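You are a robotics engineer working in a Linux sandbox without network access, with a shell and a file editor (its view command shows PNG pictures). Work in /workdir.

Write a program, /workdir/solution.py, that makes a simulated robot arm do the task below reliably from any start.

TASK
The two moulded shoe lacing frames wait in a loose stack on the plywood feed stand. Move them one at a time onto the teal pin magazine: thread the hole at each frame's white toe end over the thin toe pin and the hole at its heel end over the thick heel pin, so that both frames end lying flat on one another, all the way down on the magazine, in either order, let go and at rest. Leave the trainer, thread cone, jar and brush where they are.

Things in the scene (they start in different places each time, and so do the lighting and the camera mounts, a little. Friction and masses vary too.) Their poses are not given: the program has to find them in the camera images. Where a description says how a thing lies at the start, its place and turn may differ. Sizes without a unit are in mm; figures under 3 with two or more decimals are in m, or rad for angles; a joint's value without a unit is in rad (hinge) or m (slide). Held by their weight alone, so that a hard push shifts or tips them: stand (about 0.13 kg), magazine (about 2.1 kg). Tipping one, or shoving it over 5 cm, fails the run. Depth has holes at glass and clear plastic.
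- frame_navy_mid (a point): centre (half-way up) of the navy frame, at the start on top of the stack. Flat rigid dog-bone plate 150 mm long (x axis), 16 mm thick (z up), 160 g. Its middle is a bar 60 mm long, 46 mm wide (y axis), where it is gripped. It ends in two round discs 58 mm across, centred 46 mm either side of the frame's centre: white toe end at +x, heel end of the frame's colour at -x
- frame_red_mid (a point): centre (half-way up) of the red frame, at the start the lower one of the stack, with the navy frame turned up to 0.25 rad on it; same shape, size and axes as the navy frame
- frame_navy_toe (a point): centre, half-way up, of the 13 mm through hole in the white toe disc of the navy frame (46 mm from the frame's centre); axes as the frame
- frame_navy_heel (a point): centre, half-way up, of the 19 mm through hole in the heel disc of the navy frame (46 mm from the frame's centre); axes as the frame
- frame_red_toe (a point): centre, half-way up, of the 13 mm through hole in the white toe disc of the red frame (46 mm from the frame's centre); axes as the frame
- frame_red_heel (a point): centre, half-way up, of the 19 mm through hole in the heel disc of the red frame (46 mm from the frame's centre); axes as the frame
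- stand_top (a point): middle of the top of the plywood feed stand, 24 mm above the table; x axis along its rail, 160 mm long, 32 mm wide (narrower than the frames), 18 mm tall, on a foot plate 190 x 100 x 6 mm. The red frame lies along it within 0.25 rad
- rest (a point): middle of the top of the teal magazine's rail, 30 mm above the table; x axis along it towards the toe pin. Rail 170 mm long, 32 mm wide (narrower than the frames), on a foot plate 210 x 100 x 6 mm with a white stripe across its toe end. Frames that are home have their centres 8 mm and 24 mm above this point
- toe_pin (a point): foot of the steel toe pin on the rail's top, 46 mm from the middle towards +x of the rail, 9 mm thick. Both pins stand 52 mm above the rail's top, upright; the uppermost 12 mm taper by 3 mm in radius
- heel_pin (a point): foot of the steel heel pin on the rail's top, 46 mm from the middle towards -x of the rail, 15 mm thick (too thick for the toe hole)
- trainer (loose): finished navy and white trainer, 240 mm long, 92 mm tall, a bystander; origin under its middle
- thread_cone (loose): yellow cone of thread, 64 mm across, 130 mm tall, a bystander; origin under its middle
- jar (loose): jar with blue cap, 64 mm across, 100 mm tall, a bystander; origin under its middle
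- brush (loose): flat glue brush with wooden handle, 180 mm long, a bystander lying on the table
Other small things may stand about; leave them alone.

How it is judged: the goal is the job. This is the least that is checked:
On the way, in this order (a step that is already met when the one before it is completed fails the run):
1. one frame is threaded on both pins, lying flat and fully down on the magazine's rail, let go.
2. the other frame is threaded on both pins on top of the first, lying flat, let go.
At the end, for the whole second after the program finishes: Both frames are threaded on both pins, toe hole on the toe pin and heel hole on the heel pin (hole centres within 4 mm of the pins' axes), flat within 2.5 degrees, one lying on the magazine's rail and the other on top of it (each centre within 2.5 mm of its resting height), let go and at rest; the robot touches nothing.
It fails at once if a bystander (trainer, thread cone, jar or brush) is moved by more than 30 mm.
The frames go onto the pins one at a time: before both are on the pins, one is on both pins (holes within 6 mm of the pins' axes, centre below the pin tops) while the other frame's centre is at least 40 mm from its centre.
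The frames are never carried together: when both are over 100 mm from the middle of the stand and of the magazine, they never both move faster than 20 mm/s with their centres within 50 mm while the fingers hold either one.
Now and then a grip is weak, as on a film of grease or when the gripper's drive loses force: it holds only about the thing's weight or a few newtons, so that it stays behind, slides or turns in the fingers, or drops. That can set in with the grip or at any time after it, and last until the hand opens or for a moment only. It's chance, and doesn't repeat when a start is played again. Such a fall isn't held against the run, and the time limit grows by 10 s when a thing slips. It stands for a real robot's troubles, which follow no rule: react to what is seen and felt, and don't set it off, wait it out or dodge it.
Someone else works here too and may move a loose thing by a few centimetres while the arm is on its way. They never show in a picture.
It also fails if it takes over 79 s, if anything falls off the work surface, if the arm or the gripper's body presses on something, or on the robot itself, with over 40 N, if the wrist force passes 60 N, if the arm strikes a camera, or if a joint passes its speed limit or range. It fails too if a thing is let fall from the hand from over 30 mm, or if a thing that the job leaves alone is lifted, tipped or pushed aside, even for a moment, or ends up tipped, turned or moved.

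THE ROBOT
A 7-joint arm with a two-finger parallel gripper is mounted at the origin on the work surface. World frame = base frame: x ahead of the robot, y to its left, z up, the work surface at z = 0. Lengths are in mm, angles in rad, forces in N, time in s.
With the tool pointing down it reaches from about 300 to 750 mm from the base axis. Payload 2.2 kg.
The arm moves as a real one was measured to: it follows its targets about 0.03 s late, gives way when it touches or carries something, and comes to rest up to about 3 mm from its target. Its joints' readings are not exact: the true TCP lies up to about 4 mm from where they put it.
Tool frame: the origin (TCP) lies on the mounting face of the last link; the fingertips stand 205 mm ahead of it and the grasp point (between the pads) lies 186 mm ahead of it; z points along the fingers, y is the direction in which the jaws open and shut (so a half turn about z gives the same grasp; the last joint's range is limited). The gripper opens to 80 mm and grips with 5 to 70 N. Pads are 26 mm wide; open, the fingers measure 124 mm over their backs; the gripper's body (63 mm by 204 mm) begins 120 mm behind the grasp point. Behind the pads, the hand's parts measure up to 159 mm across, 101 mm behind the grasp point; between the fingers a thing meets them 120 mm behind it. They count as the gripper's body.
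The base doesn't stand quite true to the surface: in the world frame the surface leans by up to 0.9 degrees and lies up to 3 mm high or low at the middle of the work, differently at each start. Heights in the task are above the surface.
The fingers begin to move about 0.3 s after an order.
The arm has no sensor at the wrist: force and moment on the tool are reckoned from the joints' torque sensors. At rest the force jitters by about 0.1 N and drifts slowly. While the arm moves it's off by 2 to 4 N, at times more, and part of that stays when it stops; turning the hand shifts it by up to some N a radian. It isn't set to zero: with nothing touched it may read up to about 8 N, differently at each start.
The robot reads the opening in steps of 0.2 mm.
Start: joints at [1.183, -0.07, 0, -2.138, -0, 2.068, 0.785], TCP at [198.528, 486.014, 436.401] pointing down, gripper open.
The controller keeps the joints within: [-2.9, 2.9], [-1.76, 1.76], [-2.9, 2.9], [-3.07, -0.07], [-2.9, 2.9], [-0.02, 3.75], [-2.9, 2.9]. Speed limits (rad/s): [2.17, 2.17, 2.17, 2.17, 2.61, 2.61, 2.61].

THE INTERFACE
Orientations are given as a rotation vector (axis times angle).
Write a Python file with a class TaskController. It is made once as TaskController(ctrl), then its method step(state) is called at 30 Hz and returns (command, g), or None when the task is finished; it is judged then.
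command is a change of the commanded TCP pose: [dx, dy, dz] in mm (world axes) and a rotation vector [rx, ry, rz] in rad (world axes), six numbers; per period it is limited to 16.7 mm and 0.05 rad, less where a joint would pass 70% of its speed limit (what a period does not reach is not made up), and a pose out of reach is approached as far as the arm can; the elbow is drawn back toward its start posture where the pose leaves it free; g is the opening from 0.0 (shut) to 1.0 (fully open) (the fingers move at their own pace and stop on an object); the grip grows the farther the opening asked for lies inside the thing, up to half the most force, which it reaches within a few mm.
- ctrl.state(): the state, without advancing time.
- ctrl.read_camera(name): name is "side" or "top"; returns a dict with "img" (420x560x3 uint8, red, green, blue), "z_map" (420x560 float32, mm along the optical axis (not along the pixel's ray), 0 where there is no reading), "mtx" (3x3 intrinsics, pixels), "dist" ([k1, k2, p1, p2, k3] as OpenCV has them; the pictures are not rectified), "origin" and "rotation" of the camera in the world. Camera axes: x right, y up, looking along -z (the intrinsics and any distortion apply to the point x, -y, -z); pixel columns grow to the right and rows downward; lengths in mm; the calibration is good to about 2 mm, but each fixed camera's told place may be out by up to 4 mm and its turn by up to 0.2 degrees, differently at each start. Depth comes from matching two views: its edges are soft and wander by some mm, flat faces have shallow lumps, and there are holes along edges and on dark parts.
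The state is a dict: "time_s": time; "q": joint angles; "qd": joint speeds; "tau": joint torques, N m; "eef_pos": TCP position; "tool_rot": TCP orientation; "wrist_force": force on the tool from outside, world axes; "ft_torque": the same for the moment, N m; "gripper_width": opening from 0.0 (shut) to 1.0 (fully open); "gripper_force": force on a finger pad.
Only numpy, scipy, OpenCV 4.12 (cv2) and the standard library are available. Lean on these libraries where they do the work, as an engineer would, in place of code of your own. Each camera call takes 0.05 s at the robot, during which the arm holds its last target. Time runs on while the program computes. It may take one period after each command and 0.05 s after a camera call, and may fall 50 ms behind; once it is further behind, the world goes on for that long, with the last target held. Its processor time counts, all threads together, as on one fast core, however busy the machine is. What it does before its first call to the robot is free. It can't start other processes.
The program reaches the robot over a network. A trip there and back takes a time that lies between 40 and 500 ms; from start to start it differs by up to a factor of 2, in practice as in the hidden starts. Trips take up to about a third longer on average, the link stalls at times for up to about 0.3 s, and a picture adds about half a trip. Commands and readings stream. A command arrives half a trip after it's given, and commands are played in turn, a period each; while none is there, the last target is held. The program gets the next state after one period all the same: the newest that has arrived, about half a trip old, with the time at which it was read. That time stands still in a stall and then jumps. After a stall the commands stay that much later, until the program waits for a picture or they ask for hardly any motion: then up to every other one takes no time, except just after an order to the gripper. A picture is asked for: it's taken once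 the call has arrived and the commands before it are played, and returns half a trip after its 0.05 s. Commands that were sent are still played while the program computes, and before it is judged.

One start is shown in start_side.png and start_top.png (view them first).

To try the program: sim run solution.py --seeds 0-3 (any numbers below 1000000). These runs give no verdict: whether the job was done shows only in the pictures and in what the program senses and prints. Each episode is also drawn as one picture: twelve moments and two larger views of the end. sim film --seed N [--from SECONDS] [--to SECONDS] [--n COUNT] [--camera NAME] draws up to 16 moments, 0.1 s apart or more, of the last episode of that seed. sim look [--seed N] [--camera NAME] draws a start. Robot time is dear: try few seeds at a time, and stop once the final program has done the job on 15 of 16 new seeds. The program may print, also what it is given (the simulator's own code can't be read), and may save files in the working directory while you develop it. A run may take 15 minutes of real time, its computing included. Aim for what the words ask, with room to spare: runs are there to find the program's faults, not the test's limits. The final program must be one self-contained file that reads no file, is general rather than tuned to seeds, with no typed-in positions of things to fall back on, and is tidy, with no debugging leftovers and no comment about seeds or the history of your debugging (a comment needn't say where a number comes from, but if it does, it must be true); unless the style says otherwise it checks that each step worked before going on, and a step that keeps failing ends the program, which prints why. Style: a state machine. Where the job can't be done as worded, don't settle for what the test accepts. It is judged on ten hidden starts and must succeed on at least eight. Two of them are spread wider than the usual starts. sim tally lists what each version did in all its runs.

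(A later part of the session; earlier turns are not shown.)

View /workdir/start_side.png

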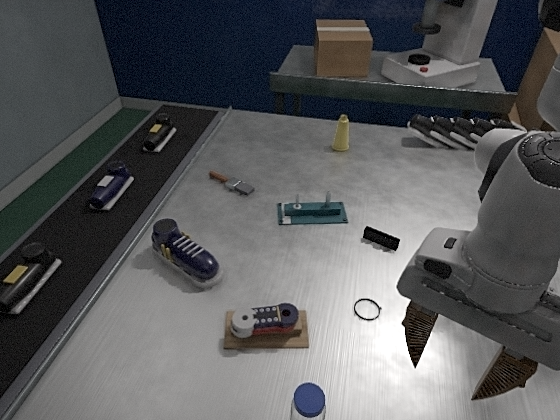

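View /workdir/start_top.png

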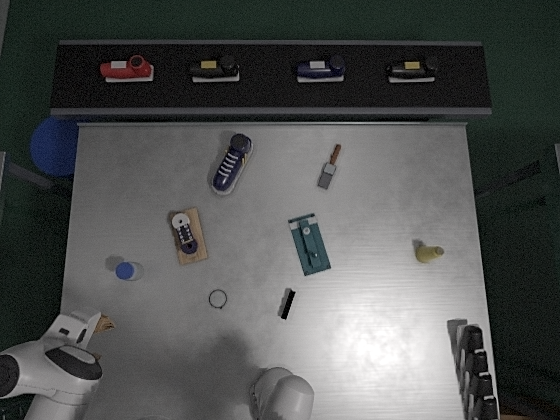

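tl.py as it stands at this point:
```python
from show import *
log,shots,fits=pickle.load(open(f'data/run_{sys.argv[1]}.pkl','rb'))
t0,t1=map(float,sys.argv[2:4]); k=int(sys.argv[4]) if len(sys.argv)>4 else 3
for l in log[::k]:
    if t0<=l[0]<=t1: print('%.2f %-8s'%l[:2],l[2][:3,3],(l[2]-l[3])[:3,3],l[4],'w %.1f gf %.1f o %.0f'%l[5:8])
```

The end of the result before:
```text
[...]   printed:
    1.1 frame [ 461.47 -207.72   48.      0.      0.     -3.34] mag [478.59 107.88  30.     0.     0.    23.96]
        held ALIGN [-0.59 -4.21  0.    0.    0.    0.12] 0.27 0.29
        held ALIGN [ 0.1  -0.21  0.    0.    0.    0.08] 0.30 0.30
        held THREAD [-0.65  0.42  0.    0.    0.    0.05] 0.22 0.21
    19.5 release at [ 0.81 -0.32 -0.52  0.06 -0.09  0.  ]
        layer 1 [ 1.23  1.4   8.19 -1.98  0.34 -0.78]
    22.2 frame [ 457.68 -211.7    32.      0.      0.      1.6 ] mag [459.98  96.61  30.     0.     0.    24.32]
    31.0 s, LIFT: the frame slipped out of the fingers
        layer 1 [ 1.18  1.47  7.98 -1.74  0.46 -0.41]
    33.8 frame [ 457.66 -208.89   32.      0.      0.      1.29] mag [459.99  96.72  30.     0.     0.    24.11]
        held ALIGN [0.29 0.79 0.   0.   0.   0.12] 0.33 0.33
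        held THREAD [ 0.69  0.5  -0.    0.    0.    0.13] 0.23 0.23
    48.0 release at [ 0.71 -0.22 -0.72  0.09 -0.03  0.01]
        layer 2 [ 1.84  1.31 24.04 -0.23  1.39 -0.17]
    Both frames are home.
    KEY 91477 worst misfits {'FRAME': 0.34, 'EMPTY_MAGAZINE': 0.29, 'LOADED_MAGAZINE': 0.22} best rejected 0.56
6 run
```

```bash
cd /workdir; python3 tl.py 53735 30.6 34.6 2; echo; python3 tl.py 91477 28.5 31.5 2; echo; python3 tl.py 46246 35.5 38.2 3; sim film --seed 5 --from 31.5 --to 35 --n 8
```

```text
30.64 GRASP    [ 536.71 -272.18   33.11] [-0.19  0.09  4.11] [ 5.02 -3.67  0.85] w 70.1 gf 0.0 o 70
30.71 GRASP    [ 536.69 -272.19   31.84] [-0.2   0.09  3.24] [ 4.54 -3.34  0.25] w 70.1 gf 0.0 o 70
30.77 GRASP    [ 536.73 -272.21   30.89] [-0.17  0.06  2.69] [ 4.7  -3.2   0.06] w 70.1 gf 0.0 o 70
30.84 GRASP    [ 536.74 -272.19   30.07] [-0.15  0.08  2.27] [ 4.5  -3.41 -0.16] w 70.1 gf 0.0 o 70
30.91 GRASP    [ 536.77 -272.23   29.66] [-0.13  0.04  2.26] [ 4.95 -3.66 -0.2 ] w 70.1 gf 0.0 o 70
30.98 GRASP    [ 536.79 -272.23   29.48] [-0.11  0.04  2.48] [ 4.96 -3.49 -0.57] w 70.1 gf 0.0 o 70
31.02 GRASP    [ 536.78 -272.24   29.37] [-0.11  0.04  2.77] [ 5.23 -3.36 -0.2 ] w 70.1 gf 0.0 o 70
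31.11 GRASP    [ 536.78 -272.2    28.94] [-0.11  0.07  2.74] [ 4.76 -3.52 -0.15] w 70.1 gf 0.0 o 70
31.18 GRASP    [ 536.77 -272.22   28.41] [-0.13  0.05  2.41] [ 4.72 -3.25 -0.27] w 70.1 gf 0.0 o 30
31.24 GRASP    [ 536.8  -272.22   27.9 ] [-0.1   0.05  1.9 ] [ 4.55 -3.67  0.33] w 70.1 gf 0.0 o 30
31.31 GRASP    [ 536.81 -272.25   27.47] [-0.09  0.03  1.47] [ 4.35 -3.56  0.4 ] w 70.1 gf 0.0 o 30
31.38 GRASP    [ 536.81 -272.23   27.11] [-0.08  0.04  1.11] [ 4.53 -3.59  0.28] w 70.1 gf 0.0 o 30
31.44 GRASP    [ 536.84 -272.23   26.81] [-0.06  0.04  0.81] [ 4.6  -3.53  0.08] w 70.1 gf 0.0 o 30
31.51 GRASP    [ 536.84 -272.25   26.63] [-0.05  0.02  0.63] [ 4.37 -3.62 -0.23] w 70.1 gf 0.0 o 30
31.58 GRASP    [ 536.85 -272.28   26.61] [-0.05 -0.01  0.61] [ 4.49 -3.78 -0.2 ] w 70.1 gf 0.0 o 30
31.64 GRASP    [ 536.87 -272.27   26.62] [-0.03 -0.    0.62] [ 4.48 -3.82  0.07] w 70.1 gf 0.0 o 30
31.72 GRASP    [ 536.86 -272.26   26.6 ] [-0.03  0.01  0.6 ] [ 4.4  -3.63  0.08] w 69.9 gf 0.0 o 30
31.78 GRASP    [ 536.86 -272.27   26.6 ] [-0.04  0.    0.6 ] [ 4.17 -3.83 -0.1 ] w 65.9 gf 0.0 o 30
31.84 GRASP    [ 536.85 -272.28   26.59] [-0.05 -0.01  0.59] [ 4.38 -3.82  0.11] w 60.8 gf 0.0 o 30
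31.91 GRASP    [ 536.84 -272.26   26.58] [-0.06  0.01  0.58] [ 4.48 -3.79  0.11] w 54.4 gf 0.0 o 30
31.98 GRASP    [ 536.86 -272.27   26.58] [-0.04  0.    0.58] [ 4.24 -3.96 -0.01] w 47.8 gf 0.0 o 30
32.05 GRASP    [ 536.86 -272.28   26.59] [-0.03 -0.01  0.59] [ 4.44 -3.94 -0.06] w 43.4 gf 35.0 o 30
32.11 GRASP    [ 536.88 -272.25   26.58] [-0.02  0.02  0.58] [ 4.3  -3.92 -0.07] w 43.4 gf 35.0 o 30
32.54 LIFT     [ 536.88 -272.24   26.55] [-0.02  0.03 -2.12] [ 4.32 -3.96  0.3 ] w 44.2 gf 12.2 o 30
32.61 LIFT     [ 536.9  -272.26   26.59] [ 0.01  0.01 -4.74] [ 4.2  -3.81 -0.13] w 44.2 gf 12.2 o 30
32.68 LIFT     [ 537.17 -272.44   27.16] [ 0.27 -0.17 -5.7 ] [ 4.   -3.4  -1.89] w 44.2 gf 12.2 o 30
32.74 LIFT     [ 537.71 -272.73   28.76] [ 0.82 -0.46 -4.5 ] [ 4.03 -3.69 -2.41] w 44.0 gf 12.2 o 30
32.79 LIFT     [ 537.86 -272.81   30.8 ] [ 0.96 -0.54 -2.87] [ 4.18 -4.24 -3.15] w 43.6 gf 12.2 o 30
32.87 LIFT     [ 537.66 -272.71   33.22] [ 0.77 -0.44 -0.85] [ 5.   -4.83 -2.34] w 43.2 gf 12.2 o 30
32.95 LIFT     [ 537.53 -272.62   33.69] [ 0.63 -0.35 -0.78] [ 5.41 -4.57 -2.56] w 43.2 gf 12.2 o 30
33.01 LIFT     [ 537.53 -272.61   33.68] [ 0.63 -0.34 -1.19] [ 5.28 -4.37 -2.35] w 43.2 gf 12.2 o 30
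33.08 LIFT     [ 537.55 -272.62   33.71] [ 0.65 -0.35 -1.56] [ 5.22 -4.64 -2.55] w 43.2 gf 12.2 o 30
33.14 LIFT     [ 537.56 -272.64   33.77] [ 0.67 -0.37 -1.9 ] [ 5.28 -4.55 -3.13] w 43.2 gf 12.2 o 30
33.22 LIFT     [ 537.53 -272.61   33.89] [ 0.63 -0.33 -2.45] [ 5.61 -4.59 -3.37] w 43.1 gf 12.2 o 30
33.28 LIFT     [ 537.49 -272.61   34.29] [ 0.62 -0.26 -5.75] [ 5.88 -4.37 -3.18] w 43.1 gf 12.2 o 30
33.35 LIFT     [ 537.5  -272.62   35.06] [  0.66  -0.14 -11.94] [ 5.52 -3.77 -4.18] w 42.9 gf 12.2 o 30
33.40 LIFT     [ 537.55 -272.65   36.58] [  0.76  -0.01 -19.77] [ 4.78 -3.49 -4.53] w 42.3 gf 12.1 o 30
33.48 RELEASE  [ 537.86 -272.89   42.62] [  1.1   -0.14 -18.97] [ 5.65 -4.63 -4.14] w 34.7 gf 0.0 o 70
33.54 RELEASE  [ 538.06 -273.21   52.24] [ 1.3  -0.46 -9.35] [ 4.32 -4.41 -2.81] w 31.2 gf 0.0 o 70
33.61 RELEASE  [ 537.63 -273.15   63.1 ] [ 0.87 -0.41  1.51] [ 4.61 -4.35  1.45] w 30.2 gf 0.0 o 70
33.68 RELEASE  [ 536.73 -272.64   68.24] [-0.03  0.1   6.66] [ 4.49 -4.84  1.35] w 30.0 gf 0.0 o 70
33.74 RELEASE  [ 535.85 -272.1    65.93] [-0.91  0.65  4.35] [ 5.   -4.1   0.82] w 30.0 gf 0.0 o 70
33.81 RELEASE  [ 535.37 -271.87   61.5 ] [-1.39  0.87 -0.08] [ 5.85 -4.23 -0.69] w 30.0 gf 0.0 o 70
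33.88 RELEASE  [ 536.03 -272.29   59.45] [-0.74  0.45 -2.13] [ 6.22 -3.77 -0.56] w 30.4 gf 0.0 o 70
33.94 RELEASE  [ 536.56 -272.63   60.08] [-0.2   0.11 -1.51] [ 5.86 -3.57  0.56] w 34.7 gf 0.0 o 70
33.94 RELEASE  [ 536.56 -272.63   60.08] [-0.2   0.11 -1.51] [ 5.86 -3.57  0.56] w 34.7 gf 0.0 o 70
34.08 RELEASE  [ 537.14 -272.92   61.58] [ 0.38 -0.17 -0.  ] [ 5.42 -2.61  1.29] w 47.2 gf 0.0 o 70
34.14 RELEASE  [ 536.94 -272.78   61.49] [ 0.18 -0.03 -0.1 ] [ 5.83 -2.82  0.75] w 53.8 gf 0.0 o 70
34.21 RELEASE  [ 536.94 -272.76   61.49] [ 0.18 -0.01 -0.09] [ 5.88 -2.84  0.87] w 60.4 gf 0.0 o 70
34.28 WITHDRAW [ 536.96 -272.72   61.49] [ 0.19  0.03 -0.61] [ 5.83 -2.78  0.95] w 67.2 gf 0.0 o 70
34.34 WITHDRAW [ 536.95 -272.75   61.49] [ 0.19 -0.01 -4.64] [ 5.79 -2.67  0.9 ] w 69.3 gf 0.0 o 70
34.41 WITHDRAW [ 536.94 -272.8    61.54] [  0.18  -0.06 -12.36] [ 5.83 -2.82  0.4 ] w 69.9 gf 0.0 o 70
34.48 WITHDRAW [ 537.21 -273.03   63.49] [  0.45  -0.28 -21.28] [ 5.88 -2.92 -1.74] w 70.1 gf 0.0 o 70
34.54 WITHDRAW [ 537.64 -273.27   68.94] [  0.88  -0.53 -28.95] [ 5.1  -2.98 -2.39] w 70.1 gf 0.0 o 70
34.59 WITHDRAW [ 538.02 -273.45   77.01] [  1.26  -0.7  -35.21] [ 4.45 -3.56 -2.1 ] w 70.1 gf 0.0 o 70

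28.52 GRASP    [ 459.07 -212.49   36.36] [-0.22  0.03  6.76] [-3.36 -2.34 -0.11] w 70.1 gf 0.0 o 70
28.59 GRASP    [ 459.03 -212.45   34.22] [-0.27  0.07  5.02] [-3.85 -2.63 -0.91] w 70.1 gf 0.0 o 70
28.66 GRASP    [ 459.   -212.44   32.5 ] [-0.29  0.09  3.7 ] [-3.88 -2.34 -0.91] w 70.1 gf 0.0 o 70
28.73 GRASP    [ 459.06 -212.47   30.9 ] [-0.24  0.06  2.5 ] [-4.06 -3.57 -1.17] w 70.1 gf 0.0 o 70
28.79 GRASP    [ 459.13 -212.51   29.78] [-0.17  0.01  1.78] [-4.03 -2.7  -1.04] w 70.1 gf 0.0 o 70
28.86 GRASP    [ 459.22 -212.53   29.51] [-0.07 -0.    1.91] [-4.07 -2.99 -0.71] w 70.1 gf 0.0 o 70
28.93 GRASP    [ 459.26 -212.53   29.49] [-0.04 -0.    2.29] [-4.33 -3.04 -1.06] w 70.1 gf 0.0 o 70
28.99 GRASP    [ 459.26 -212.5    29.43] [-0.04  0.03  2.63] [-4.   -2.98 -1.11] w 70.1 gf 0.0 o 70
29.04 GRASP    [ 459.24 -212.47   29.23] [-0.05  0.05  2.83] [-4.09 -3.01 -1.01] w 70.1 gf 0.0 o 70
29.12 GRASP    [ 459.23 -212.5    28.6 ] [-0.07  0.02  2.4 ] [-3.58 -3.33 -1.08] w 70.1 gf 0.0 o 30
29.19 GRASP    [ 459.24 -212.51   28.04] [-0.05  0.01  1.84] [-3.6  -2.98 -0.82] w 70.1 gf 0.0 o 30
29.26 GRASP    [ 459.26 -212.51   27.58] [-0.03  0.02  1.38] [-3.81 -2.91 -0.4 ] w 70.1 gf 0.0 o 30
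29.32 GRASP    [ 459.3  -212.53   27.29] [-0.   -0.01  1.09] [-3.96 -2.64 -0.94] w 70.1 gf 0.0 o 30
29.38 GRASP    [ 459.31 -212.52   27.03] [0.01 0.01 0.83] [-3.84 -3.   -0.52] w 70.1 gf 0.0 o 30
29.45 GRASP    [ 459.3  -212.55   26.96] [ 0.   -0.02  0.76] [-3.8  -2.79 -0.75] w 70.1 gf 0.0 o 30
29.52 GRASP    [ 459.31 -212.55   26.96] [ 0.02 -0.03  0.76] [-4.01 -2.97 -0.53] w 70.1 gf 0.0 o 30
29.59 GRASP    [ 459.31 -212.53   26.94] [ 0.01 -0.01  0.74] [-3.86 -3.14 -0.48] w 70.1 gf 0.0 o 30
29.66 GRASP    [ 459.32 -212.54   26.95] [ 0.02 -0.02  0.75] [-3.72 -3.2  -0.35] w 68.9 gf 0.0 o 30
29.73 GRASP    [ 459.32 -212.55   26.94] [ 0.02 -0.02  0.74] [-3.84 -3.15 -0.5 ] w 63.8 gf 0.0 o 30
29.79 GRASP    [ 459.31 -212.54   26.95] [ 0.02 -0.02  0.75] [-3.85 -3.05 -0.4 ] w 57.6 gf 0.0 o 30
29.85 GRASP    [ 459.32 -212.55   26.94] [ 0.02 -0.02  0.74] [-3.87 -3.17 -0.48] w 51.9 gf 0.1 o 30
29.93 GRASP    [ 459.32 -212.86   26.97] [ 0.02 -0.33  0.77] [-4.7  -3.85 -0.37] w 44.6 gf 9.9 o 30
29.99 GRASP    [ 459.32 -212.85   26.96] [ 0.02 -0.32  0.76] [-4.2  -3.64 -0.05] w 43.4 gf 35.0 o 30
30.06 LIFT     [ 459.32 -212.82   26.94] [ 0.02 -0.3  -0.6 ] [-4.14 -3.64 -0.02] w 45.1 gf 35.0 o 30
30.44 LIFT     [ 459.31 -212.82   26.92] [ 0.01 -0.29 -3.28] [-4.11 -3.52  0.05] w 45.1 gf 3.9 o 30
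30.52 LIFT     [ 459.44 -212.86   27.09] [ 0.14 -0.33 -5.78] [-4.32 -3.37 -1.28] w 45.1 gf 3.9 o 30
30.58 LIFT     [ 460.01 -212.86   28.29] [ 0.72 -0.33 -6.11] [-3.93 -3.81 -2.16] w 45.1 gf 3.9 o 30
30.65 LIFT     [ 460.45 -212.86   31.18] [ 1.16 -0.33 -3.62] [-4.11 -2.9  -1.5 ] w 44.9 gf 3.9 o 30
30.72 LIFT     [ 460.34 -212.8    34.44] [ 1.04 -0.3  -1.04] [-4.97 -3.96 -0.31] w 44.6 gf 3.9 o 30
30.78 LIFT     [ 460.03 -212.82   35.97] [ 0.73 -0.5  -3.22] [-3.96 -3.19 -0.27] w 44.2 gf 3.9 o 30
30.85 LIFT     [ 459.95 -212.83   36.02] [  0.66  -0.87 -10.15] [-3.67 -3.2  -0.93] w 44.2 gf 3.9 o 30
30.91 LIFT     [ 460.03 -212.84   36.79] [  0.74  -1.37 -18.79] [-4.13 -3.32 -2.46] w 44.0 gf 3.9 o 30
30.98 RELEASE  [ 460.42 -212.79   42.24] [  1.14  -1.59 -18.62] [-3.24 -1.72 -4.57] w 37.4 gf 0.0 o 70
31.05 RELEASE  [ 461.14 -212.33   52.82] [ 1.86 -1.13 -8.03] [-4.05 -2.86 -2.75] w 31.9 gf 0.0 o 70
31.11 RELEASE  [ 461.09 -211.58   63.04] [ 1.81 -0.38  2.19] [-3.36 -3.88  1.19] w 30.6 gf 0.0 o 70
31.18 RELEASE  [ 460.02 -210.82   68.06] [0.73 0.38 7.2 ] [-4.76 -3.37  1.83] w 30.0 gf 0.0 o 70
31.25 RELEASE  [ 458.47 -210.47   64.64] [-0.81  0.73  3.79] [-4.63 -2.7  -1.03] w 30.0 gf 0.0 o 70
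31.32 RELEASE  [ 458.11 -210.7    60.24] [-1.17  0.5  -0.61] [-4.85 -2.47 -1.72] w 30.0 gf 0.0 o 70
31.38 RELEASE  [ 458.89 -211.12   58.78] [-0.39  0.08 -2.07] [-5.45 -3.33 -1.57] w 31.2 gf 0.0 o 70
31.45 RELEASE  [ 459.61 -211.3    59.67] [ 0.33 -0.09 -1.19] [-6.17 -2.98  0.34] w 36.1 gf 0.0 o 70

35.60 THREAD   [554.6  140.88  83.53] [-0.31 -0.21  3.82] [ 0.77 -5.14 -0.26] w 42.5 gf 35.0 o 30
35.70 THREAD   [554.67 140.94  81.05] [-0.24 -0.15  3.74] [ 0.2  -4.92 -0.34] w 42.5 gf 35.0 o 30
35.78 THREAD   [554.7  140.95  78.94] [-0.21 -0.14  4.03] [-0.31 -4.71 -0.83] w 42.5 gf 35.0 o 30
35.90 THREAD   [554.76 140.96  76.18] [-0.14 -0.13  3.67] [ 0.43 -5.09 -0.51] w 42.5 gf 35.0 o 30
36.00 THREAD   [554.8  141.01  73.88] [-0.1  -0.08  3.78] [ 0.24 -4.29 -1.37] w 42.5 gf 35.0 o 30
36.10 THREAD   [554.83 141.03  71.67] [-0.08 -0.06  3.96] [ 0.76 -4.48 -1.02] w 42.5 gf 35.0 o 30
36.19 THREAD   [554.81 141.02  69.47] [-0.1  -0.07  4.16] [ 0.97 -4.29 -0.78] w 42.5 gf 35.0 o 30
36.31 THREAD   [554.84 141.06  66.59] [-0.07 -0.03  3.68] [ 0.3  -4.25 -0.33] w 42.5 gf 35.0 o 30
36.41 THREAD   [554.88 141.08  64.21] [-0.03 -0.01  3.7 ] [-0.11 -4.13 -1.23] w 42.5 gf 35.0 o 30
36.50 THREAD   [554.88 141.1   62.05] [-0.02  0.01  3.94] [ 0.07 -4.2   0.02] w 42.5 gf 35.0 o 30
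36.61 THREAD   [554.87 141.1   59.45] [-0.04  0.01  3.75] [-0.08 -4.35 -0.61] w 42.5 gf 35.0 o 30
36.71 THREAD   [554.88 141.09  57.04] [-0.02 -0.    3.73] [ 0.38 -4.06 -0.77] w 42.5 gf 35.0 o 30
36.81 THREAD   [554.91 141.09  54.64] [0.   0.   3.74] [-0.08 -3.9  -0.36] w 42.5 gf 35.0 o 30
36.90 THREAD   [554.9  141.1   52.45] [-0.01  0.01  3.94] [-0.62 -4.28 -0.48] w 42.5 gf 35.0 o 30
37.01 THREAD   [554.89 141.13  49.86] [-0.02  0.04  2.55] [-0.55 -4.02 -0.63] w 42.5 gf 35.0 o 30
37.11 THREAD   [555.37 141.18  48.97] [0.46 0.09 2.26] [-0.06 -4.75  1.7 ] w 42.5 gf 35.0 o 30
37.21 THREAD   [555.36 141.17  48.91] [0.45 0.08 2.81] [-0.12 -4.73  2.96] w 42.5 gf 35.0 o 30
37.30 THREAD   [555.36 141.17  48.88] [0.45 0.08 3.37] [-0.45 -4.83  3.75] w 42.5 gf 35.0 o 30
37.38 THREAD   [555.37 141.17  48.75] [0.46 0.08 3.84] [-0.31 -4.63  4.16] w 42.5 gf 35.0 o 30
37.51 THREAD   [555.49 141.21  48.  ] [0.58 0.12 3.69] [-0.57 -4.03  4.04] w 42.7 gf 35.0 o 30
37.58 THREAD   [555.54 141.25  47.42] [0.63 0.16 3.71] [ 0.07 -4.25  3.62] w 42.7 gf 35.0 o 30
37.70 THREAD   [555.57 141.24  46.79] [0.67 0.15 0.  ] [ 0.25 -4.31  3.71] w 42.9 gf 35.4 o 30
37.81 THREAD   [555.58 141.24  46.66] [ 0.68  0.15 -0.13] [ 0.27 -4.17  3.89] w 42.9 gf 35.6 o 30
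37.90 THREAD   [555.69 141.28  46.82] [0.78 0.19 0.03] [ 0.73 -4.23  0.02] w 42.9 gf 35.5 o 30
picture: /workdir/pics/part_0_5.png
```

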